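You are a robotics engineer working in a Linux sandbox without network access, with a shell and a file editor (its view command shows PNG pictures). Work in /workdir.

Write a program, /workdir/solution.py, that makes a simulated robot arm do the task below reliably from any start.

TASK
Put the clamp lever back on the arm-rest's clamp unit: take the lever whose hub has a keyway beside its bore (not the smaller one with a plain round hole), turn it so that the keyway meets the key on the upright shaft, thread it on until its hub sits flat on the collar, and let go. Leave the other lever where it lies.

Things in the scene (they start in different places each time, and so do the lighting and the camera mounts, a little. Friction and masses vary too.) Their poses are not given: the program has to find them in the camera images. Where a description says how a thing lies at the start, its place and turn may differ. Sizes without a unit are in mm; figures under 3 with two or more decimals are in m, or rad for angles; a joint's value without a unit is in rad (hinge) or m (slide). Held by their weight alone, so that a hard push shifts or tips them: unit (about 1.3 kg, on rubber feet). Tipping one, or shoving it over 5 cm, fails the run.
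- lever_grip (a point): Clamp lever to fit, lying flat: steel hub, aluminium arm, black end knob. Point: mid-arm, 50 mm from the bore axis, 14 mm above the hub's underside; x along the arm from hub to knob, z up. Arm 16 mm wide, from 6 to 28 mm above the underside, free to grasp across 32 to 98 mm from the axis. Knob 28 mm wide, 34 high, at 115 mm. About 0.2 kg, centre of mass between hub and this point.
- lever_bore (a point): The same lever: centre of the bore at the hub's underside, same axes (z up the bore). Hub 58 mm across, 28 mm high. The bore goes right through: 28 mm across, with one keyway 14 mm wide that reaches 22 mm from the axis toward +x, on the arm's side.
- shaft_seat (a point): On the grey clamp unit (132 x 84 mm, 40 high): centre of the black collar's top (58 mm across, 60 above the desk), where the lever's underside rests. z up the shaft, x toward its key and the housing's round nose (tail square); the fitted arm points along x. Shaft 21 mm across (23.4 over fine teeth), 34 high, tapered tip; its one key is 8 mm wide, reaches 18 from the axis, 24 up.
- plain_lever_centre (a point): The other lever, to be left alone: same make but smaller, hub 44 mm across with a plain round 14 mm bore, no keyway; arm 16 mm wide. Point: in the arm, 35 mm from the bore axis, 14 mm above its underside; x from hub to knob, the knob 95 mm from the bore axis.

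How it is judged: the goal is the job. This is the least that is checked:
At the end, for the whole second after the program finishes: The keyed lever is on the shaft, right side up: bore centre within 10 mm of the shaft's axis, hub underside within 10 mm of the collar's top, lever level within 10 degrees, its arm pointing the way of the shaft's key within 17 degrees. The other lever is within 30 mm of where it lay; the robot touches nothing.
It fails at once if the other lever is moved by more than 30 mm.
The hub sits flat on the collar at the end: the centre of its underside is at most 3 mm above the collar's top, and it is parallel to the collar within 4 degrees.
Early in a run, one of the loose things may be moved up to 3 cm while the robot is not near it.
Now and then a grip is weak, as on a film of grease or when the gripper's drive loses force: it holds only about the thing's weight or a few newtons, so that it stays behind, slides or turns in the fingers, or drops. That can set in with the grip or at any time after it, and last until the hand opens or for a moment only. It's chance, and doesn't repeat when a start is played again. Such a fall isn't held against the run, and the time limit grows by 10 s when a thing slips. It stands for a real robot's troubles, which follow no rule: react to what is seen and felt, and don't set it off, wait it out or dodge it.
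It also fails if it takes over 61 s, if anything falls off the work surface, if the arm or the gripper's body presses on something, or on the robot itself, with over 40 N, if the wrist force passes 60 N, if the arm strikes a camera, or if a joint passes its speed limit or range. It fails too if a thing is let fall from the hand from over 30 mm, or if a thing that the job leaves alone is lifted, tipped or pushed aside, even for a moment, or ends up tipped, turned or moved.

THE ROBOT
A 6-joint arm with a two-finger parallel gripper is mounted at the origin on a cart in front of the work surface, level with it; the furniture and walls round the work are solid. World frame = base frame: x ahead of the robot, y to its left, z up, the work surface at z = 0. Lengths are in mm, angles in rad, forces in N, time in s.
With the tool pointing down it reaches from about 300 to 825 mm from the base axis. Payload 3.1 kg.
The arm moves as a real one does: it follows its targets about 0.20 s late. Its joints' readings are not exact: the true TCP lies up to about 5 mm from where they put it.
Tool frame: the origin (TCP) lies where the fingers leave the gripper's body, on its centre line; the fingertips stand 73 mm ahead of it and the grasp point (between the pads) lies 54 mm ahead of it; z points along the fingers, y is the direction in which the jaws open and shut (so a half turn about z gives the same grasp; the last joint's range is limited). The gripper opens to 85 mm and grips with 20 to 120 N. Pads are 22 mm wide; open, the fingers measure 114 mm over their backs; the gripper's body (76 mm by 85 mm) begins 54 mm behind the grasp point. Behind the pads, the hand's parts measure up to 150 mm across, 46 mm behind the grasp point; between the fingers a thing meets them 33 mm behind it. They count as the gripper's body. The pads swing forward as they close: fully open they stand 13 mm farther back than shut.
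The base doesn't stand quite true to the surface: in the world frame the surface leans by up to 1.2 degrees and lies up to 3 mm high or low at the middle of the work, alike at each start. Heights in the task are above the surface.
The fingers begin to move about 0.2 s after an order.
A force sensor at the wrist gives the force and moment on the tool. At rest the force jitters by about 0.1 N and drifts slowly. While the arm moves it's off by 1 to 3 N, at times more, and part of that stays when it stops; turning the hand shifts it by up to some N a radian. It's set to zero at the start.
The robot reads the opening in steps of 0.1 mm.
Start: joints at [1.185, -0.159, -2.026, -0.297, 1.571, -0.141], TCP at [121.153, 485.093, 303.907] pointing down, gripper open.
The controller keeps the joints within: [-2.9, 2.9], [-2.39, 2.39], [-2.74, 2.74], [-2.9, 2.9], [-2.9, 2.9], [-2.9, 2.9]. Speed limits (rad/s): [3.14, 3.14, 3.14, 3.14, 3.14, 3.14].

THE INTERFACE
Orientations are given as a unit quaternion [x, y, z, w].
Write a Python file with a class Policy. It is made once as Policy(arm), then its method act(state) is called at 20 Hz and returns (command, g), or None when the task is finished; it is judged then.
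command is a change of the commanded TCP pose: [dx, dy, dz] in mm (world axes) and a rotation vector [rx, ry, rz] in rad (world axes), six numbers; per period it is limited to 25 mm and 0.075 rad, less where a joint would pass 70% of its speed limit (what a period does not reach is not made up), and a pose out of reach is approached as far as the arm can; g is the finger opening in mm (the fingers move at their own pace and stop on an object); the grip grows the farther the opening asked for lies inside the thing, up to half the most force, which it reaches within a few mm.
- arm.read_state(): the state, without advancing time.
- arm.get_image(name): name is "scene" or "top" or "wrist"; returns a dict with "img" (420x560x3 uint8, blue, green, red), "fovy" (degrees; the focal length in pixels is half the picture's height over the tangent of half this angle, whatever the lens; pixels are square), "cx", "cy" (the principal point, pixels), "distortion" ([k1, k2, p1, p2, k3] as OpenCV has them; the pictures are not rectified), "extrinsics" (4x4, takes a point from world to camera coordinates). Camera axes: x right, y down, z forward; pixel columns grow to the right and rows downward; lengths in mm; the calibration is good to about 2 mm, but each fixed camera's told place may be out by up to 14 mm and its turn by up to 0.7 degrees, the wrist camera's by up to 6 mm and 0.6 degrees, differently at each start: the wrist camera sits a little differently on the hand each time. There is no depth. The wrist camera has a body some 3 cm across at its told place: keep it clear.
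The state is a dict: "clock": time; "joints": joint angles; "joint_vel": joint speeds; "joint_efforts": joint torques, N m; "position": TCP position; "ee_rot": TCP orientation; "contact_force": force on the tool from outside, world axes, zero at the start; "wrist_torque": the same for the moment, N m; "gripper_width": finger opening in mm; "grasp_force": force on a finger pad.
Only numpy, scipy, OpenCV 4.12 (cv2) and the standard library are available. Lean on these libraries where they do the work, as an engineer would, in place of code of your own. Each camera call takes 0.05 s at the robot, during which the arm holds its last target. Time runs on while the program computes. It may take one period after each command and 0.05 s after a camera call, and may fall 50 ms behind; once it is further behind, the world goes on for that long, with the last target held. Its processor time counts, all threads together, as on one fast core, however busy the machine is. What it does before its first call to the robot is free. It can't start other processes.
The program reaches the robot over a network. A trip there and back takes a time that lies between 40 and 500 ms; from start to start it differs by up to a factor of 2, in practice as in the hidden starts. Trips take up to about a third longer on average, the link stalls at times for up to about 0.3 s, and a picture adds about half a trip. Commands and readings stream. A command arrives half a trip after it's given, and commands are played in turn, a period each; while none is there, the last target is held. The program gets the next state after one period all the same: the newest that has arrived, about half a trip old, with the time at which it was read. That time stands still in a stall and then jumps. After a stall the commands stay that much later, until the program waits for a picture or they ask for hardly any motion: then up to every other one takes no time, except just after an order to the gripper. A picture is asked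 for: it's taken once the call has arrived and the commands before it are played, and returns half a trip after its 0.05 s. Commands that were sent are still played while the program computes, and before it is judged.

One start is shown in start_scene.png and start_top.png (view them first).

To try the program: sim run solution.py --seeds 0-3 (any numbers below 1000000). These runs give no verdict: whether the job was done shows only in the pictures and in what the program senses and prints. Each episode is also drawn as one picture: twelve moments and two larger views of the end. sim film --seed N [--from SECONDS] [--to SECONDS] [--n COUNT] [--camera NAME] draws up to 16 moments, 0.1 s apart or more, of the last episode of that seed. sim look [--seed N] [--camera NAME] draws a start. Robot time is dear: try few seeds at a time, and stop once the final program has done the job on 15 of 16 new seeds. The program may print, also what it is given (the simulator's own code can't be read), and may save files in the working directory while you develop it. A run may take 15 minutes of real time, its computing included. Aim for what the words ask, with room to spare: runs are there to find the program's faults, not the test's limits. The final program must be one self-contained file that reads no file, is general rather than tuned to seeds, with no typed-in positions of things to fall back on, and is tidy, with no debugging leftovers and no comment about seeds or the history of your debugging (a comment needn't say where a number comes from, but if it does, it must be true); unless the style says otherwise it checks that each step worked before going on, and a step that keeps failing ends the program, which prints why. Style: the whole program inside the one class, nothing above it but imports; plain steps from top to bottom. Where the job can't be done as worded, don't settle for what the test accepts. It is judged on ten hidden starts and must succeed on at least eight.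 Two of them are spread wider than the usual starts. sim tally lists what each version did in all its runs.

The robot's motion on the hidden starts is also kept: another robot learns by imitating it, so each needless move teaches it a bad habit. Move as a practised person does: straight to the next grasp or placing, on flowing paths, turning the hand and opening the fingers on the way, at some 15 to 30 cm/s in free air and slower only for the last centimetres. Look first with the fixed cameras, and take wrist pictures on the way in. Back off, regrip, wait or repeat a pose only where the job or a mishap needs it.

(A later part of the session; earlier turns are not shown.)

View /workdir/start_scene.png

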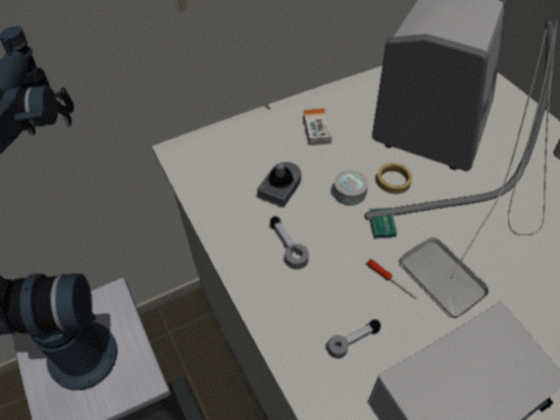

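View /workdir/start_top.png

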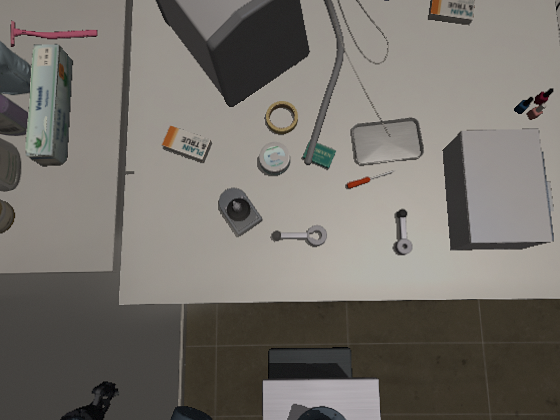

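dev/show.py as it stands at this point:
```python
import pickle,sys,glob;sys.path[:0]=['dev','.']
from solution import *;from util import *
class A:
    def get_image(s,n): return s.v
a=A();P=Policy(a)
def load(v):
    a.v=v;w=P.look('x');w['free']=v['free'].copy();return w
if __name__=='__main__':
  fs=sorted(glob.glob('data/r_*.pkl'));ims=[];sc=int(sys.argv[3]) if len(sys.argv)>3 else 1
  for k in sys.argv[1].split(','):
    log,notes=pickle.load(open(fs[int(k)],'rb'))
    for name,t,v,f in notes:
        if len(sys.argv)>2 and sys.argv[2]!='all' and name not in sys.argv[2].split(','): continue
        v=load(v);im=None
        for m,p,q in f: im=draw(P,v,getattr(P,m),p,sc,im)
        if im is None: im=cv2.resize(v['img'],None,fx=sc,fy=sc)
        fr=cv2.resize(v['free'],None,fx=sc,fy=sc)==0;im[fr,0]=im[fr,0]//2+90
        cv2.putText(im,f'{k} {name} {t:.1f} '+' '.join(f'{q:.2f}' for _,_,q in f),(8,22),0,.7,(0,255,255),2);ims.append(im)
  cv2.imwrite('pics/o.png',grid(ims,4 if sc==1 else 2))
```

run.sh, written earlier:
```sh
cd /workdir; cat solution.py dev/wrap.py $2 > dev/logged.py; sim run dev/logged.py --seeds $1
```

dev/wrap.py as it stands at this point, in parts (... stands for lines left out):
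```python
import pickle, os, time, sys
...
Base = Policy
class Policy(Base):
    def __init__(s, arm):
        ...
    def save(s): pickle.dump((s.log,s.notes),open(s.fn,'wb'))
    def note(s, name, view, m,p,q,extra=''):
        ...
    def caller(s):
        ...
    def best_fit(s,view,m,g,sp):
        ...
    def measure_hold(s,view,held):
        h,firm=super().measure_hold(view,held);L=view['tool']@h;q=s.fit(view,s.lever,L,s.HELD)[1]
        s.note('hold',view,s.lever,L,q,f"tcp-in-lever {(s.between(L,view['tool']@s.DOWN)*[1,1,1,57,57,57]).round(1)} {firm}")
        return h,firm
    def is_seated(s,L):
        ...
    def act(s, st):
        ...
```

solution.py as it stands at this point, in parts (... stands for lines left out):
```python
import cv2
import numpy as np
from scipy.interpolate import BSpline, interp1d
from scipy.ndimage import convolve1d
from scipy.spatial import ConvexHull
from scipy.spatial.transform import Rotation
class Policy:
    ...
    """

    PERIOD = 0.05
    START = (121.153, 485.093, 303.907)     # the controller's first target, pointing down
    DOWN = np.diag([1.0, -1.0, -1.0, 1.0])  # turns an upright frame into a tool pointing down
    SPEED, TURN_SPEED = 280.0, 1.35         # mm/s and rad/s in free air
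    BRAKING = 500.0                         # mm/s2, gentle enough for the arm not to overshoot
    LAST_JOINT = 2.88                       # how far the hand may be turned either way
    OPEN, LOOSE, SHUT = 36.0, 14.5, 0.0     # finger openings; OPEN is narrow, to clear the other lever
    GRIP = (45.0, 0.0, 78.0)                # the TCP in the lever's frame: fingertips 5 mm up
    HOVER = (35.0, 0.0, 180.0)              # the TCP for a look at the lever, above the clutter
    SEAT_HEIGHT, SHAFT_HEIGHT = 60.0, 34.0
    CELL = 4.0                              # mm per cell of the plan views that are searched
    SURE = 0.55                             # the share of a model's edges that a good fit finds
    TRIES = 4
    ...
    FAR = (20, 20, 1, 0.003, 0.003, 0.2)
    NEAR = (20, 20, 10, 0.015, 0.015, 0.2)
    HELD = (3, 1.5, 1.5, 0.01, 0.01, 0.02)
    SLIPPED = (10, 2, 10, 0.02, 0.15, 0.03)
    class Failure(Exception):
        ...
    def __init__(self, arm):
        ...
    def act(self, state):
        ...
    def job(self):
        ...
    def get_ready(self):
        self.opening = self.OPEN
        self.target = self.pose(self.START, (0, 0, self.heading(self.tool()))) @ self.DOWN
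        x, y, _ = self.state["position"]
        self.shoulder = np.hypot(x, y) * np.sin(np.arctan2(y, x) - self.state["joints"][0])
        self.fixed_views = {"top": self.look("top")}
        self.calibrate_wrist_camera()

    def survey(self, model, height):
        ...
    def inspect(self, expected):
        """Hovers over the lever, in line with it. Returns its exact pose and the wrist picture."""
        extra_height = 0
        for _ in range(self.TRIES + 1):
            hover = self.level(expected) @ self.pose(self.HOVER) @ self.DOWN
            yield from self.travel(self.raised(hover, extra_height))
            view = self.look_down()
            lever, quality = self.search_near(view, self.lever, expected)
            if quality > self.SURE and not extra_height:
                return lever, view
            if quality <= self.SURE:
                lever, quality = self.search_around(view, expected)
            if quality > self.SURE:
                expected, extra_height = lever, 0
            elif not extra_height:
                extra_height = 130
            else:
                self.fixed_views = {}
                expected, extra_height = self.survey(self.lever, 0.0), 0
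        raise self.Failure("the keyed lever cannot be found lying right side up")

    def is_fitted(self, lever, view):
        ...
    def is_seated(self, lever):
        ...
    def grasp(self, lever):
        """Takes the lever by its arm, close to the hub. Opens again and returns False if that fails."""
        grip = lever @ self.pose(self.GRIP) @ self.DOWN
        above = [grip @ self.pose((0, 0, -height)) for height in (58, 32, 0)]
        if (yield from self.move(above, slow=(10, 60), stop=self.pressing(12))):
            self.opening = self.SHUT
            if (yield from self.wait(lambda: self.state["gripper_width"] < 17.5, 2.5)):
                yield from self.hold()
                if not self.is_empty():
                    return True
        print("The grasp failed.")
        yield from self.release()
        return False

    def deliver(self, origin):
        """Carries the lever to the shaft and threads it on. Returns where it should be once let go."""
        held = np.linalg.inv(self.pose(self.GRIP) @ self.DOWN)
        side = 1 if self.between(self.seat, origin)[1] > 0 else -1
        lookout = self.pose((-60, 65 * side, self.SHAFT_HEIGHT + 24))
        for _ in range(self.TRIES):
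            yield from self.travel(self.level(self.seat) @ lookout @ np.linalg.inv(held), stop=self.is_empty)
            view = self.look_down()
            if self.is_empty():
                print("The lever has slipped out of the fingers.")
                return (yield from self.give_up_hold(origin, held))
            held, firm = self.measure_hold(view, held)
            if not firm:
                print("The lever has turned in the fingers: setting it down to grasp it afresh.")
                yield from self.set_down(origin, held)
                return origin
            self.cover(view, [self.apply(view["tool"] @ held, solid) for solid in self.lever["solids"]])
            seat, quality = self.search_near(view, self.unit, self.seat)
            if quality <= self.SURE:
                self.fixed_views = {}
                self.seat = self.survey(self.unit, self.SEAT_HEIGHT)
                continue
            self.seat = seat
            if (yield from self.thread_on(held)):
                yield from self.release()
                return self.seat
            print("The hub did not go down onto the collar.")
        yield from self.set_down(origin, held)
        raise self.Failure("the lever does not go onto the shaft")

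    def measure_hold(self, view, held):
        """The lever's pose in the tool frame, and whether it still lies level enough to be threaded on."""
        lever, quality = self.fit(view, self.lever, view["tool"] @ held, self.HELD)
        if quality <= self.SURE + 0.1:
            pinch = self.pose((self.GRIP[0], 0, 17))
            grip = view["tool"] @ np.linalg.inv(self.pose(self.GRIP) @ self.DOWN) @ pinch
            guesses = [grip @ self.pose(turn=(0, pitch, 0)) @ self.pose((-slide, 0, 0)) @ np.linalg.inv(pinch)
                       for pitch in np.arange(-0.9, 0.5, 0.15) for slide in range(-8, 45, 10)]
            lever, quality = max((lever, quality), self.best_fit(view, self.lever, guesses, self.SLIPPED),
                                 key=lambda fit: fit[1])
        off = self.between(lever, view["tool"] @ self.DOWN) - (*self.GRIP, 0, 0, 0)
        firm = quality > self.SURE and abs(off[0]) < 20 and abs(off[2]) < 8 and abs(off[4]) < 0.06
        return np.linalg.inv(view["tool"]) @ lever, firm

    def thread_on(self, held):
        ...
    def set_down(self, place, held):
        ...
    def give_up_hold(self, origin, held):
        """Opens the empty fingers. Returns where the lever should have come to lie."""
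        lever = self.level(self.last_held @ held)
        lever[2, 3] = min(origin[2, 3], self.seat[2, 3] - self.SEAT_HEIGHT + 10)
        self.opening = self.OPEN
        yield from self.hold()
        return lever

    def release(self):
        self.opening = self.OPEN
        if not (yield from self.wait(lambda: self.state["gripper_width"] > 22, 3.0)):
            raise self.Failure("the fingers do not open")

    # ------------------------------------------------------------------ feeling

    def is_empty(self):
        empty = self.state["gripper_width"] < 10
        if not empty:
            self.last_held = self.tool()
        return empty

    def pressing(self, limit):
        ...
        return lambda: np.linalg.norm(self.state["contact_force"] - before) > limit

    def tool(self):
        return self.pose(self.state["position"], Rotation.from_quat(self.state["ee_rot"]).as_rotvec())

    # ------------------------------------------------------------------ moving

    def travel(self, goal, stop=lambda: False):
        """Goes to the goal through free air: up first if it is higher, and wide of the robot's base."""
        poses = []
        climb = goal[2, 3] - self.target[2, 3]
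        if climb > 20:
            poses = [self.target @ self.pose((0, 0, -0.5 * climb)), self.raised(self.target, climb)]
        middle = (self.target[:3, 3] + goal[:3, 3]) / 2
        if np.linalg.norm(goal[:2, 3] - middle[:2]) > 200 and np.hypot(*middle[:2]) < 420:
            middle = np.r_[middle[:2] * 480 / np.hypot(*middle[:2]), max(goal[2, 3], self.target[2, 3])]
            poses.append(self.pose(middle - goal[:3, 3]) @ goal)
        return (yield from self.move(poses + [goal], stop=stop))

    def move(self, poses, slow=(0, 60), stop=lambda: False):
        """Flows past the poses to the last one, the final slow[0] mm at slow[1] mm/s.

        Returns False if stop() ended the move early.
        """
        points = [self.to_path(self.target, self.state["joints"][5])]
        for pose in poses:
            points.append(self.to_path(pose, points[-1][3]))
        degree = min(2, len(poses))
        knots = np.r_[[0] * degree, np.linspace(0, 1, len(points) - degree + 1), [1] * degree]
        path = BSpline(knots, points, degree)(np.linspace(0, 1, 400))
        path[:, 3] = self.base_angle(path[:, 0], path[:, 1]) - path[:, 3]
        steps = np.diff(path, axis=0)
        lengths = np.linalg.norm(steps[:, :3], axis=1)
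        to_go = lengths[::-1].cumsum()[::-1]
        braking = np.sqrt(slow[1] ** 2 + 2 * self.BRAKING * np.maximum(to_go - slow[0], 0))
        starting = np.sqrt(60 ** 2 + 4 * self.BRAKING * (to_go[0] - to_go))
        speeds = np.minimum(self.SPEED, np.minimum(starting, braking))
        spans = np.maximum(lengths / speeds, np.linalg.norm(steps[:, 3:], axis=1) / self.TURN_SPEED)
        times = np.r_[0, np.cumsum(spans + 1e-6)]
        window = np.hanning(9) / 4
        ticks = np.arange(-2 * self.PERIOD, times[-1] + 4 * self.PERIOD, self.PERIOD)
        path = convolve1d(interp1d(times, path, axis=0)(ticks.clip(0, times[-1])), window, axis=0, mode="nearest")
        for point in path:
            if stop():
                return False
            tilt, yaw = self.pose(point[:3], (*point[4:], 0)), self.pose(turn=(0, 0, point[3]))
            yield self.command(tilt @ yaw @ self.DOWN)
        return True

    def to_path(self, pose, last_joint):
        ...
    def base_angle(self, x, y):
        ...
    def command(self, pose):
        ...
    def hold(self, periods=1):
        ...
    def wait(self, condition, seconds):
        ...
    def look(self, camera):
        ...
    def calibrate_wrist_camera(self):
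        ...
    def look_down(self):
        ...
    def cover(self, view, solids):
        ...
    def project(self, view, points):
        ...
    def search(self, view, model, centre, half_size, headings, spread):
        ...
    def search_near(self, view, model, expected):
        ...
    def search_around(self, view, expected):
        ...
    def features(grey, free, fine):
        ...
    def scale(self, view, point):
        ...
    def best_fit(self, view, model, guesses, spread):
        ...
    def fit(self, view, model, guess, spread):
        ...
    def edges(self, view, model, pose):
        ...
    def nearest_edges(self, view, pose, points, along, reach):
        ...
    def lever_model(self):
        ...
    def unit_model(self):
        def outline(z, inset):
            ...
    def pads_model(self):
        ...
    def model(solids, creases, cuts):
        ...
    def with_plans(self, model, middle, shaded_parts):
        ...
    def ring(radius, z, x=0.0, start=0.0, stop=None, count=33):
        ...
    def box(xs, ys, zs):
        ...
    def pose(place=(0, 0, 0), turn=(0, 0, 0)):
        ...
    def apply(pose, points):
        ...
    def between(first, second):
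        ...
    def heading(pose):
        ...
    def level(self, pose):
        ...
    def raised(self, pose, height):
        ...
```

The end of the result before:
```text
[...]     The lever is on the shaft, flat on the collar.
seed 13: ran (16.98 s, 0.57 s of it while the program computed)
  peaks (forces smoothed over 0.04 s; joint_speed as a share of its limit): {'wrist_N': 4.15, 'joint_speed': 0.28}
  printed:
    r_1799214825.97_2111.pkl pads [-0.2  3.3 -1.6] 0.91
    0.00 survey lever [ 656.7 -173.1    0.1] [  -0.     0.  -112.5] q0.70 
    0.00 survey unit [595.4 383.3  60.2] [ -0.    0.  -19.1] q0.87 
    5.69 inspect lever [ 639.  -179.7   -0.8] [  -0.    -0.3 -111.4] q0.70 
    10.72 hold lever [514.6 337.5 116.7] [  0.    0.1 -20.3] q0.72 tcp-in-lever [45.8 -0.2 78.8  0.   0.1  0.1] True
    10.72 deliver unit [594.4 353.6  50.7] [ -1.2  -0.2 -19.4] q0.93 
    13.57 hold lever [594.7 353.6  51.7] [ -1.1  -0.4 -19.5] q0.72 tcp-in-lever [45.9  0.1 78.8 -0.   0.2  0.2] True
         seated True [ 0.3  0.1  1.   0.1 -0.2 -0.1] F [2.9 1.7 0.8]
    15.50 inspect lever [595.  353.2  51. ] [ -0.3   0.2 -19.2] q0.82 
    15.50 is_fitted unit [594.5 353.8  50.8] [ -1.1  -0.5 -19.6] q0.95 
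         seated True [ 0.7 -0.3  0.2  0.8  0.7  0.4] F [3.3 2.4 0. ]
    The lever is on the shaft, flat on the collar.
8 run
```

```bash
cd /workdir; python3 - <<'E'
s=open('solution.py').read()
s=s.replace("""        lever, quality = self.fit(view, self.lever, view["tool"] @ held, self.HELD)
        if quality <= self.SURE + 0.1:
""","""        model = {**self.lever, "cuts": (100, 115)}  # the fingers hide the hub, so the knob counts double
        lever, quality = self.fit(view, model, view["tool"] @ held, self.HELD)
        if quality <= self.SURE + 0.1:
""").replace("self.best_fit(view, self.lever, guesses, self.SLIPPED)","self.best_fit(view, model, guesses, self.SLIPPED)")
open('solution.py','w').write(s)
w=open('dev/wrap.py').read().replace("q=s.fit(view,s.lever,L,s.HELD)[1]","q=s.fit(view,{**s.lever,'cuts':(100,115)},L,s.HELD)[1]");open('dev/wrap.py','w').write(w)
E
cat > dev/fE.py <<'E'
class Policy(Policy):
    def grasp(s,lever):
        g=lever@s.pose(s.GRIP);j=abs((s.base_angle(*g[:2,3])-s.heading(g)+np.pi)%(2*np.pi)-np.pi)
        s.LAST_JOINT=j-0.27 if not hasattr(s,'once') else 2.88;s.once=1
        r=yield from super().grasp(lever);s.LAST_JOINT=2.88;print('width',s.state['gripper_width'],r);return r
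E
cat > dev/fA.py <<'E'
class Policy(Policy):
    def thread_on(s,held):
        if not hasattr(s,'once'): s.once=1;held=held@s.pose((0,12,0))
        return (yield from super().thread_on(held))
E
cat > dev/fB.py <<'E'
class Policy(Policy):
    k=0
    def act(s,st):
        c=super().act(st)
        if c is not None and s.opening==0 and st['gripper_width']<17 and st['position'][2]>95 or 0<s.k<100:
            s.k+=1
            if s.k<100 and c is not None and s.opening==0 and st['grasp_force']>3 and not hasattr(s,'off'):
                g=13+0.12*s.k;print(round(g,2),st['gripper_width'],round(st['grasp_force'],1),st['wrist_torque']);return c[0],g
            s.off=1
        return c
E
bash dev/run.sh 1,12 dev/fE.py| grep -v drawn;bash dev/run.sh 4 dev/fA.py| grep -v drawn;bash dev/run.sh 7 dev/fB.py| grep -v drawn
```

```text
seed 1: ran (41.46 s, 1.01 s of it while the program computed)
  peaks (forces smoothed over 0.04 s; joint_speed as a share of its limit): {'wrist_N': 22.31, 'joint_speed': 0.38}
  printed:
    r_1799214884.19_2210.pkl pads [-2.2 -3.5  0.4] 0.91
    0.00 survey lever [ 515.4 -241.6    0.1] [ -0.   -0.  165.2] q0.62 
    0.00 survey unit [625.  343.9  60. ] [ 0.   0.  35.4] q0.79 
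    6.47 inspect lever [ 514.7 -278.     1.7] [ -0.1  -0.2 166.2] q0.92 
    width 14.689999999999998 True
    12.12 hold lever [602.  260.9 112.4] [ 0.2  0.6 17.6] q0.80 tcp-in-lever [44.3  0.4 79.3 -0.1 -0.2 -0.7] True
    12.12 deliver unit [634.2 328.3  51. ] [-0.3  0.6 35.6] q0.88 
    The hub did not go down onto the collar.
    15.18 hold lever [617.9 255.3 104.9] [-0.1  0.6 19.5] q0.66 tcp-in-lever [44.7  0.6 80.8 -0.2 -0.5 -0.5] True
    15.18 deliver unit [634.1 328.3  50.8] [-0.4  0.4 35.6] q0.77 
    The hub did not go down onto the collar.
    18.39 hold lever [616.6 257.8 103.3] [-0.   0.8 19.7] q0.66 tcp-in-lever [44.8  0.5 83.2 -0.1 -1.  -0.4] True
    18.39 deliver unit [634.1 328.3  50.8] [-0.3  0.4 35.3] q0.76 
    The hub did not go down onto the collar.
    21.75 hold lever [614.4 258.5 119.4] [-0.2 12.  19.7] q0.83 tcp-in-lever [ 32.7   0.3  76.6   0.3 -12.6  -0.6] False
    The lever has turned in the fingers: setting it down to grasp it afresh.
    29.19 inspect lever [ 490.9 -312.4    1.9] [  0.2  -0.3 153.1] q0.84 
    The grasp failed.
    width 28.339999999999996 False
    32.79 inspect lever [ 491.3 -312.1    1.9] [  0.1   0.1 153. ] q0.85 
    The grasp failed.
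    width 28.339999999999996 False
    36.39 inspect lever [ 491.3 -312.     1.8] [  0.1   0.  153. ] q0.84 
    The grasp failed.
    width 28.339999999999996 False
    39.99 inspect lever [ 491.3 -312.1    1.9] [  0.1   0.  153. ] q0.85 
    Stopped: the lever is not on the shaft after 4 tries
seed 12: ran (16.73 s, 0.58 s of it while the program computed)
  peaks (forces smoothed over 0.04 s; joint_speed as a share of its limit): {'wrist_N': 6.22, 'joint_speed': 0.57}
  printed:
    r_1799214884.16_2209.pkl pads [ 2.1  0.1 -2.4] 0.92
    0.00 survey lever [ 515.9 -204.1   -0. ] [  0.    0.  142.2] q0.75 
    0.00 survey unit [605.5 372.8  60.1] [ -0.    0.  -25.8] q0.90 
    5.16 inspect lever [ 537.  -203.3   -0.2] [  0.3   0.1 143.6] q0.81 
    width 14.689999999999998 True
    10.29 hold lever [515.8 329.1 113.6] [  0.    0.6 -17.1] q0.79 tcp-in-lever [43.   0.5 78.6 -0.1 -0.1 -0.4] True
    10.29 deliver unit [602.2 364.8  50.8] [ -0.8   0.1 -26.2] q0.94 
    13.19 hold lever [600.7 361.6  51.5] [ -0.7   0.3 -20.8] q0.77 tcp-in-lever [42.9  0.4 78.9 -0.2 -0.2 -0.3] True
         seated True [-0.  -3.5  0.6  0.1  0.1  5.3] F [0.4 1.7 1.1]
    15.22 inspect lever [600.9 363.   51. ] [ -0.1   0.5 -21.6] q0.80 
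    15.22 is_fitted unit [602.1 365.3  51.3] [ -0.4  -0.  -26.1] q0.92 
         seated True [-0.  -2.6 -0.3  0.3  0.5  4.4] F [ 1.1  1.7 -0. ]
    The lever is on the shaft, flat on the collar.
2 run
seed 4: ran (19.18 s, 0.56 s of it while the program computed)
  peaks (forces smoothed over 0.04 s; joint_speed as a share of its limit): {'wrist_N': 15.86, 'joint_speed': 0.52}
  printed:
    r_1799214935.76_2246.pkl pads [1.3 0.6 6. ] 0.92
    0.00 survey lever [ 436.2 -248.5    0.1] [ 0.   0.  58.5] q0.78 
    0.00 survey unit [553.1 222.3  60.1] [ -0.    0.  -34.2] q0.87 
    5.11 inspect lever [ 447.6 -253.8    1.6] [ 0.4  0.5 58.1] q0.83 
    9.65 hold lever [459.2 197.7 113.4] [ -0.2   0.6 -31.4] q0.76 tcp-in-lever [44.7 -0.4 79.2  0.1 -0.2 -0. ] True
    9.65 deliver unit [561.9 220.6  53.5] [ -1.   -0.  -33.7] q0.93 
    The hub did not go down onto the collar.
    12.85 hold lever [483.4 199.6 109.1] [ -0.3   0.2 -33.6] q0.76 tcp-in-lever [44.5 -0.1 79.2 -0.  -0.3 -0. ] True
    12.85 deliver unit [562.1 220.9  53.4] [ -0.9  -0.2 -33.8] q0.90 
    15.75 hold lever [562.1 221.6  53.9] [ -1.   -0.2 -33.7] q0.78 tcp-in-lever [44.5 -0.4 79.4  0.1 -0.4 -0.2] True
         seated True [-0.3  0.6  0.5 -0.   0.1  0.1] F [ 1.3  4.8 -0.3]
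    17.69 inspect lever [562.1 222.5  53.7] [ -0.    0.4 -33.7] q0.74 
    17.69 is_fitted unit [562.1 220.8  54.5] [ -0.8  -0.3 -33.7] q0.97 
         seated True [-0.9  1.5 -0.8  0.7  0.7 -0. ] F [2.1 5.  0. ]
    The lever is on the shaft, flat on the collar.
1 run
seed 7: ran (24.36 s, 0.87 s of it while the program computed)
  peaks (forces smoothed over 0.04 s; joint_speed as a share of its limit): {'wrist_N': 5.78, 'joint_speed': 0.46}
  printed:
    r_1799214964.19_2268.pkl pads [ 0.  -1.1  0.1] 0.89
    0.00 survey lever [ 444.7 -338.2    0.1] [ 0.   0.  46.3] q0.82 
    0.00 survey unit [528.9 367.1  60.2] [ -0.    0.  -21.2] q0.87 
    5.63 inspect lever [ 436.  -335.2    2.9] [-0.1  0.5 45.1] q0.76 
    13.12 14.689999999999998 62.0 [-0.042 -0.035  0.001]
    13.24 14.689999999999998 62.0 [ 0.029 -0.042 -0.012]
    13.36 14.689999999999998 62.0 [-0.035 -0.066  0.01 ]
    13.48 14.689999999999998 62.0 [-0.065 -0.074  0.008]
    13.6 14.689999999999998 62.0 [-0.086 -0.055  0.007]
    13.72 14.689999999999998 62.0 [-0.056 -0.003  0.001]
    13.84 14.689999999999998 62.0 [-0.122 -0.09   0.01 ]
    13.96 14.689999999999998 61.9 [-0.069 -0.092 -0.003]
    14.08 14.689999999999998 61.9 [-0.024 -0.048 -0.003]
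    14.2 14.689999999999998 61.9 [-0.022 -0.07   0.001]
    14.32 14.689999999999998 61.9 [-0.014 -0.064 -0.001]
    14.44 14.689999999999998 61.9 [-0.017 -0.066 -0.002]
    14.56 14.689999999999998 61.9 [-0.001 -0.073 -0.004]
    14.68 14.689999999999998 61.9 [-0.017 -0.066 -0.001]
    14.8 14.689999999999998 61.9 [-0.014 -0.074 -0.012]
    14.92 14.689999999999998 61.9 [ 0.001 -0.065 -0.009]
    15.04 14.689999999999998 61.9 [-0.02  -0.066 -0.019]
    15.16 14.689999999999998 61.9 [-0.028 -0.06  -0.015]
    15.28 14.689999999999998 61.9 [-0.028 -0.068  0.002]
    15.4 14.689999999999998 61.9 [-0.032 -0.075 -0.019]
    15.52 14.689999999999998 61.9 [-0.017 -0.078 -0.015]
    15.64 14.689999999999998 61.9 [-0.045 -0.067 -0.023]
    15.76 14.689999999999998 60.4 [-0.033 -0.068 -0.005]
    15.88 14.819999999999999 56.0 [-0.042 -0.078 -0.004]
    16.0 14.819999999999999 51.4 [-0.04  -0.07  -0.014]
    16.12 14.949999999999998 46.8 [-0.048 -0.058 -0.011]
    16.24 15.079999999999998 42.1 [-0.043 -0.094 -0.016]
    16.36 15.209999999999997 37.5 [-0.018 -0.105 -0.012]
    16.48 15.34 32.9 [-0.039 -0.083 -0.024]
    16.6 15.34 28.2 [-0.067 -0.008 -0.019]
    16.72 15.469999999999999 23.5 [-0.055 -0.043 -0.018]
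    16.84 15.6 18.9 [-0.057 -0.08  -0.023]
    16.96 15.729999999999997 14.2 [-0.069 -0.063 -0.022]
    17.08 15.729999999999997 9.7 [-0.078 -0.062 -0.028]
    17.2 15.86 4.7 [-0.088 -0.05  -0.015]
    The lever has slipped out of the fingers.
    12.35 inspect lever [443.2 184.7  14.8] [-0.1 -0.  -0.9] q0.13 
    12.35 search_around lever [473.5 159.4  -3.8] [ 0.4  0.7 15.6] q0.78 
    14.00 inspect lever [473.4 158.9  -4.3] [-0.5  0.5 15.6] q0.81 
    17.76 hold lever [443.8 322.7 113.8] [ -0.3   0.5 -18.7] q0.78 tcp-in-lever [44.5 -0.5 79.   0.  -0.1  0. ] True
    17.76 deliver unit [548.2 375.9  50.3] [ -1.3   0.2 -22. ] q0.94 
    20.77 hold lever [548.3 376.   51.7] [ -1.1   0.2 -21.8] q0.79 tcp-in-lever [44.5 -0.1 79.  -0.  -0.2 -0.2] True
         seated True [ 0.   0.1  1.4  0.2 -0.   0.2] F [-2.1 -3.9  2.5]
    22.84 inspect lever [547.6 376.4  51.8] [ -0.6   0.7 -21.7] q0.78 
    22.84 is_fitted unit [548.5 375.2  51.9] [ -0.7   0.3 -22.3] q0.95 
         seated True [-1.2  0.7 -0.1  0.2  0.3  0.6] F [-1.1 -3.2  0.5]
    The lever is on the shaft, flat on the collar.
1 run
```

```bash
cd /workdir; python3 - <<'E'
s=open('solution.py').read()
s=s.replace("36.0, 14.5, 0.0 ","36.0, 15.6, 0.0 ")
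s=s.replace("""            yield from self.travel(self.raised(hover, extra_height))
            view = self.look_down()
""","""            view = yield from self.look_from(self.raised(hover, extra_height))
""")
s=s.replace("""            yield from self.travel(self.level(self.seat) @ lookout @ np.linalg.inv(held), stop=self.is_empty)
            view = self.look_down()
""","""            view = yield from self.look_from(self.level(self.seat) @ lookout @ np.linalg.inv(held), self.is_empty)
""")
s=s.replace('''    def travel(self, goal''','''    def look_from(self, goal, stop=lambda: False):
        """Travels to the goal and takes a wrist picture.

        The controller does not make up a command that it has cut short, so after a mishap, or if
        the arm is far from its target, the target is taken afresh from the arm at rest.
        """
        yield from self.travel(goal, stop)
        view = self.look_down()
        off = self.between(self.target, self.tool())
        if self.in_doubt or np.linalg.norm(off[:3]) > 25 or np.linalg.norm(off[3:]) > 0.2:
            yield from self.wait(lambda: np.abs(self.state["joint_vel"]).max() < 0.004, 1.5)
            off = self.between(self.target, self.tool())
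            if np.linalg.norm(off[:3]) > 2 or np.linalg.norm(off[3:]) > 0.015:
                self.target = self.tool()
            self.in_doubt = False
        return view

    def travel(self, goal''')
s=s.replace("        self.opening = self.OPEN\n        self.target = self.pose(self.START","        self.opening, self.in_doubt = self.OPEN, False\n        self.target = self.pose(self.START")
s=s.replace('''        print("The grasp failed.")''','''        self.mishap("The grasp failed.")''').replace('''            print("The hub did not go''','''            self.mishap("The hub did not go''')
s=s.replace('''    # ------------------------------------------------------------------ feeling
''','''    def mishap(self, what):
        print(what)
        self.in_doubt = True

    # ------------------------------------------------------------------ feeling
''')
s=s.replace("""        path[:, 3] = self.base_angle(path[:, 0], path[:, 1]) - path[:, 3]
""","""        wrist_turns = np.abs(np.diff(path[:, 3]))
        path[:, 3] = self.base_angle(path[:, 0], path[:, 1]) - path[:, 3]
""")
s=s.replace("""        spans = np.maximum(lengths / speeds, np.linalg.norm(steps[:, 3:], axis=1) / self.TURN_SPEED)
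""","""        turns = np.linalg.norm(steps[:, 3:], axis=1)
        spans = np.max([lengths / speeds, turns / self.TURN_SPEED, wrist_turns / self.WRIST_SPEED], axis=0)
""")
s=s.replace("    LAST_JOINT =","    WRIST_SPEED = 1.7                       # rad/s, below where the controller cuts commands short\n    LAST_JOINT =")
open('solution.py','w').write(s)
E
cat > dev/fE.py <<'E'
class Policy(Policy):
    def grasp(s,lever):
        if not hasattr(s,'once'):
            s.once=1;G=s.pose((45,0,0));lever=lever@G@s.pose(turn=(0,0,0.27))@np.linalg.inv(G)
        r=yield from super().grasp(lever);print('width',s.state['gripper_width'],r);return r
E
cat > dev/mkweak.py <<'E'
import sys
when,g,dur=sys.argv[1:4]
cond={'grip':'True','lift':"s.target[2,3]>120",'carry':"s.target[2,3]>170 and s.n>36",'thread':"s.threading and s.m>12",'enter':"s.threading and s.m>26"}[when]
open('/workdir/dev/fW.py','w').write(f'''
class Policy(Policy):
    n=0;m=0;k=0;threading=False;over=False
    def thread_on(s,h):
        s.threading=True;return (yield from super().thread_on(h))
    def act(s,st):
        c=super().act(st)
        if c is None or s.over: return c
        if s.opening<20:
            s.n+=1;s.m+=s.threading
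            if (s.k or {cond}) and s.k<{dur}*20:
                if not s.k: print('WEAK',st['clock'])
                s.k+=1;return c[0],{g}
        elif s.n: s.over=True
        return c
''')
E
bash dev/run.sh 4,8 dev/fE.py| grep -v -e drawn -e survey -e pads
python3 dev/mkweak.py grip 15.95 99; bash dev/run.sh 6 dev/fW.py| grep -v  -e survey -e pads
python3 dev/mkweak.py carry 15.95 99; bash dev/run.sh 9 dev/fW.py| grep -v  -e survey -e pads
```

```text
seed 4: ran (16.15 s, 0.57 s of it while the program computed)
  peaks (forces smoothed over 0.04 s; joint_speed as a share of its limit): {'wrist_N': 6.34, 'joint_speed': 0.52}
  printed:
    5.15 inspect lever [ 447.6 -253.8    1.6] [ 0.4  0.4 58.1] q0.84 
    width 14.689999999999998 True
    9.80 hold lever [461.9 193.9 113. ] [ -0.2   0.7 -31.4] q0.77 tcp-in-lever [42.  -0.3 79.4  0.1 -0.2  0.5] True
    9.80 deliver unit [561.9 220.6  53.4] [ -1.    0.  -33.7] q0.95 
    12.71 hold lever [562.2 221.1  54. ] [ -1.    0.  -33.6] q0.79 tcp-in-lever [41.9 -0.4 79.9  0.2 -0.2  0.4] True
         seated True [-0.   0.5  0.6 -0.   0.   0. ] F [0.8 4.7 1.4]
    14.65 inspect lever [562.2 221.9  53.5] [ -0.1   0.2 -33.7] q0.73 
    14.65 is_fitted unit [562.  220.4  54.5] [ -0.9  -0.1 -33.8] q0.97 
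         seated True [-0.6  1.4 -1.   0.7  0.3  0.1] F [1.8 5.  0.1]
    The lever is on the shaft, flat on the collar.
seed 8: ran (14.92 s, 0.63 s of it while the program computed)
  peaks (forces smoothed over 0.04 s; joint_speed as a share of its limit): {'wrist_N': 7.14, 'joint_speed': 1.09}
  printed:
    4.47 inspect lever [622.5  94.4  -4.6] [  -0.    -0.1 -121.9] q0.76 
    width 14.819999999999999 True
    8.98 hold lever [457.2 135.5 114.1] [-0.2  0.5 20.5] q0.76 tcp-in-lever [41.9 -0.  78.6  0.   0.1  0.1] True
    8.98 deliver unit [476.2 227.1  53.3] [-0.9  0.8 22.9] q0.92 
    11.77 hold lever [476.9 227.8  54.8] [-1.   0.6 22.8] q0.78 tcp-in-lever [41.9 -0.2 78.7  0.1  0.1  0.1] True
         seated True [ 0.9  0.3  1.5 -0.1 -0.2 -0.1] F [-4.1  3.4  6.5]
    13.48 inspect lever [477.3 227.3  53.4] [-0.5  0.4 23.1] q0.76 
    13.48 is_fitted unit [476.  226.1  54.5] [-0.5  0.3 22.6] q0.97 
         seated True [ 1.7  0.6 -1.1  0.   0.   0.6] F [-2.3  3.7  0.1]
    The lever is on the shaft, flat on the collar.
2 run
seed 6: ran (34.99 s, 3.23 s of it while the program computed)
  peaks (forces smoothed over 0.04 s; joint_speed as a share of its limit): {'wrist_N': 7.13, 'joint_speed': 0.34}
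  printed:
    4.92 inspect lever [604.1 -96.   -1. ] [ 0.5  0.8 36.9] q0.78 
    WEAK 6.025
    8.94 hold lever [394.8  59.2  90.5] [ -0.2 -41.8  -6.2] q0.31 tcp-in-lever [90.3  0.9 62.4 -0.1 41.4 -0.3] False
    The lever has turned in the fingers: setting it down to grasp it afresh.
    14.85 inspect lever [542.  -65.5  -3.2] [ 0.   0.  32.8] q0.24 
    14.85 search_around lever [635.6  -8.2   2.5] [  0.    0.  175.8] q0.09 
    16.58 inspect lever [ 523.3 -189.3    4.7] [-0.   0.2 44.8] q0.10 
    16.58 search_around lever [481.7 103.7  -2.3] [   0.2   -0.  -175.7] q0.19 
    19.94 inspect lever [ 478.2 -242.6   -4.9] [ 0.2  0.1 21.2] q0.59 
    The grasp failed.
    25.26 inspect lever [ 477.3 -241.4   -7.6] [ 0.1 -0.3 19.9] q0.53 
    25.26 search_around lever [ 477.3 -241.4   -7.6] [ 0.1 -0.3 19.9] q0.53 
    26.91 inspect lever [ 477.3 -242.   -14.6] [ 0.1 -0.  20.4] q0.58 
    28.43 inspect lever [ 481.7 -239.5  -12.6] [-0.  -0.1 19.6] q0.39 
    28.43 search_around lever [ 481.7 -239.5  -12.6] [-0.  -0.1 19.6] q0.39 
    30.18 inspect lever [ 481.5 -240.3  -17.4] [-0.  0. 20.] q0.41 
    30.18 search_around lever [ 481.5 -240.3  -17.4] [-0.  0. 20.] q0.41 
    33.27 inspect lever [ 328.1 -210.1   -0.6] [  0.    0.  -47.1] q0.16 
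    33.27 search_around lever [ 502.3 -233.9   -0.8] [ 0.1 -0.  22.8] q0.25 
    Stopped: the keyed lever cannot be found lying right side up
seed 6 drawn, picture: /workdir/pics/film_48_6.png
1 run
seed 9: ran (25.08 s, 1.25 s of it while the program computed)
  peaks (forces smoothed over 0.04 s; joint_speed as a share of its limit): {'wrist_N': 54.09, 'joint_speed': 0.56}
  printed:
    4.70 inspect lever [599.4 -98.3  -1.3] [  0.2   0.2 115.9] q0.73 
    WEAK 7.65
    8.82 hold lever [657.8 172.7  77.9] [  0.2 -53.2  25.2] q0.18 tcp-in-lever [102.6   0.   53.7  -0.   53.3  -0. ] False
    The lever has turned in the fingers: setting it down to grasp it afresh.
    13.63 inspect lever [596.8 -72.3 -10.9] [ -0.    0.1 128.1] q0.30 
    13.63 search_around lever [582.3 -54.1  -0.9] [  0.7  -0.1 128.5] q0.65 
    14.96 inspect lever [581.9 -54.3  -2.2] [  0.8  -0.2 128.7] q0.73 
    19.18 hold lever [633.6 159.1 113.2] [ 0.4  0.4 24.9] q0.85 tcp-in-lever [45.8  0.7 79.4 -0.1 -0.1 -0.2] True
    19.18 deliver unit [656.3 245.1  52.5] [-0.7  0.4 22. ] q0.93 
    21.90 hold lever [656.  245.6  52.7] [-0.7  0.5 21.7] q0.72 tcp-in-lever [45.8  0.4 79.8 -0.1 -0.2  0.1] True
         seated True [-0.1  0.5  0.2  0.   0.  -0.3] F [-1.6 -2.  -2.2]
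    23.62 inspect lever [656.5 246.   52.7] [-0.3  0.6 21.6] q0.74 
    23.62 is_fitted unit [656.1 244.7  52.9] [-0.7  0.2 22. ] q0.96 
         seated True [ 0.8  1.1 -0.2  0.4  0.5 -0.4] F [-1.5 -2.2 -0.1]
    The lever is on the shaft, flat on the collar.
seed 9 drawn, picture: /workdir/pics/film_49_9.png
1 run
```

```bash
cd /workdir; python3 - <<'E'
import sys;sys.path[:0]=['dev','.']
from show import *
np.set_printoptions(precision=2,suppress=True,linewidth=200)
fs=sorted(glob.glob('data/r_*.pkl'))
for f in fs:
    log,notes=pickle.load(open(f,'rb'))
    v=np.array([s['joint_vel'] for s,_,_ in log]);i,j=np.unravel_index(np.abs(v).argmax(),v.shape)
    print(f[-12:],notes[0][3][0][1][:2,3],j,round(v[i,j]/3.14,2),log[i][0]['clock'],np.abs(v).max(0)/3.14)
    if abs(v[i,j])>1.9:
        for s,T,g in log[i-14:i+10]: print('  ',round(s['clock'],2),s['joint_vel'],s['joints'][5].round(3),round(P.heading(T),3),T[:3,3],s['gripper_width'])
E
python3 dev/show.py -2,-1 hold,inspect
```

View /workdir/pics/o.png

View /workdir/pics/film_48_6.png

```text
.24_1879.pkl [ 515.42 -241.56] 5 0.38 6.0667 [0.22 0.19 0.16 0.22 0.05 0.38]
.24_1882.pkl [ 640.39 -330.22] 5 0.39 6.2917 [0.22 0.15 0.16 0.17 0.06 0.39]
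.24_1883.pkl [ 436.1  -248.55] 5 0.52 8.6583 [0.22 0.21 0.21 0.24 0.11 0.52]
.26_1888.pkl [ 479.12 -169.09] 2 0.22 10.85 [0.21 0.19 0.22 0.2  0.03 0.18]
.35_2068.pkl [ 444.68 -338.25] 5 0.32 9.8667 [0.23 0.19 0.25 0.21 0.04 0.32]
.38_2066.pkl [ 608.33 -102.16] 5 0.32 8.1833 [0.21 0.23 0.25 0.22 0.03 0.32]
.42_2067.pkl [ 630.67 -114.1 ] 5 0.51 7.9333 [0.2  0.17 0.14 0.21 0.15 0.51]
.55_2065.pkl [608.93  84.96] 5 -0.39 7.6667 [0.17 0.17 0.13 0.19 0.06 0.39]
.44_2097.pkl [425.2  -46.59] 3 0.31 7.4833 [0.22 0.26 0.2  0.31 0.1  0.3 ]
.35_2100.pkl [509.1  119.51] 5 0.28 3.6333 [0.17 0.22 0.2  0.24 0.15 0.28]
.62_2103.pkl [ 515.85 -204.05] 5 0.7 6.95 [0.22 0.2  0.23 0.23 0.03 0.7 ]
   6.25 [ 0.01  0.42 -0.04 -0.44 -0.   -0.  ] -2.878 2.408 [ 500.91 -176.19   77.82] 36.00999999999999
   6.3 [ 0.01  0.36 -0.03 -0.39 -0.    0.  ] -2.878 2.408 [ 500.91 -176.19   77.82] 36.00999999999999
   6.35 [ 0.    0.31 -0.02 -0.33 -0.   -0.  ] -2.878 2.408 [ 500.91 -176.19   77.82] 36.00999999999999
   6.4 [ 0.    0.26 -0.02 -0.29 -0.01 -0.  ] -2.878 2.408 [ 500.91 -176.19   77.82] 36.00999999999999
   6.45 [ 0.01  0.22 -0.03 -0.23 -0.01  0.  ] -2.878 2.408 [ 500.91 -176.19   77.82] 36.00999999999999
   6.5 [ 0.01  0.17 -0.04 -0.18 -0.01 -0.  ] -2.878 2.408 [ 500.91 -176.19   77.82] 36.00999999999999
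   6.55 [ 0.01  0.13 -0.03 -0.14 -0.01  0.  ] -2.878 2.408 [ 500.91 -176.19   77.82] 36.00999999999999
   6.6 [ 0.01  0.09 -0.02 -0.1  -0.01 -0.  ] -2.878 2.408 [ 500.91 -176.19   77.82] 36.00999999999999
   6.65 [ 0.01  0.06 -0.02 -0.07 -0.   -0.  ] -2.878 2.408 [ 500.91 -176.19   77.82] 36.00999999999999
   6.7 [ 0.01  0.04 -0.01 -0.04 -0.    0.  ] -2.878 2.408 [ 500.91 -176.19   77.82] 36.00999999999999
   6.75 [ 0.01  0.02 -0.01 -0.03 -0.    0.  ] -2.878 2.408 [ 500.91 -176.19   77.82] 36.00999999999999
   6.8 [ 0.01  0.01 -0.01 -0.02 -0.   -0.  ] -2.878 2.408 [ 500.91 -176.19   77.82] 35.489999999999995
   6.85 [ 0.    0.01 -0.01 -0.01 -0.   -0.  ] -2.878 2.408 [ 500.91 -176.19   77.82] 28.859999999999996
   6.9 [ 0.    0.01 -0.   -0.01 -0.    0.  ] -2.878 2.408 [ 500.91 -176.19   77.82] 21.449999999999996
   6.95 [ 0.02 -0.01  0.01 -0.02 -0.09  2.19] -2.876 2.408 [ 500.91 -176.19   77.82] 14.819999999999999
   7.0 [ 0.   -0.   -0.   -0.02 -0.02  0.  ] -2.875 2.408 [ 500.91 -176.19   77.96] 14.819999999999999
   7.05 [-0.    0.    0.    0.    0.01 -0.  ] -2.875 2.408 [ 500.92 -176.19   78.7 ] 14.819999999999999
   7.1 [ 0.    0.    0.   -0.   -0.01  0.  ] -2.875 2.408 [ 500.92 -176.18   80.7 ] 14.819999999999999
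   7.15 [-0.   -0.   -0.    0.    0.01 -0.  ] -2.875 2.408 [ 500.93 -176.16   84.63] 14.819999999999999
   7.2 [ 0.  0. -0. -0. -0.  0.] -2.875 2.408 [ 500.94 -176.14   90.97] 14.819999999999999
   7.25 [ 0.    0.    0.   -0.   -0.01  0.  ] -2.875 2.408 [ 500.96 -176.1    99.78] 14.819999999999999
   7.3 [-0.    0.   -0.   -0.    0.01 -0.  ] -2.875 2.408 [ 500.98 -176.07  110.72] 14.819999999999999
   7.35 [ 0.  0.  0.  0. -0.  0.] -2.875 2.408 [ 500.99 -176.04  123.2 ] 14.819999999999999
   7.4 [ 0.  0. -0. -0. -0. -0.] -2.875 2.407 [ 501.04 -175.72  136.46] 14.819999999999999
.97_2111.pkl [ 656.72 -173.06] 5 0.28 2.25 [0.2  0.18 0.21 0.17 0.08 0.28]
.16_2209.pkl [ 515.85 -204.05] 5 0.57 8.6583 [0.22 0.2  0.22 0.23 0.26 0.57]
.19_2210.pkl [ 515.4  -241.57] 5 0.38 6.0167 [0.22 0.19 0.16 0.22 0.11 0.38]
.76_2246.pkl [ 436.19 -248.49] 5 0.52 8.8083 [0.22 0.21 0.21 0.24 0.1  0.52]
.19_2268.pkl [ 444.68 -338.25] 5 0.46 17.1 [0.23 0.2  0.25 0.23 0.05 0.46]
.57_2309.pkl [608.93  84.96] 5 -0.38 7.7167 [0.17 0.17 0.13 0.19 0.07 0.38]
.58_2308.pkl [ 436.19 -248.49] 5 0.52 8.95 [0.22 0.21 0.21 0.23 0.1  0.52]
.85_2346.pkl [ 608.33 -102.16] 5 -0.34 10.3833 [0.21 0.23 0.25 0.22 0.09 0.34]
.71_2369.pkl [ 630.67 -114.1 ] 5 -0.53 10.4667 [0.2  0.18 0.21 0.33 0.19 0.53]
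```

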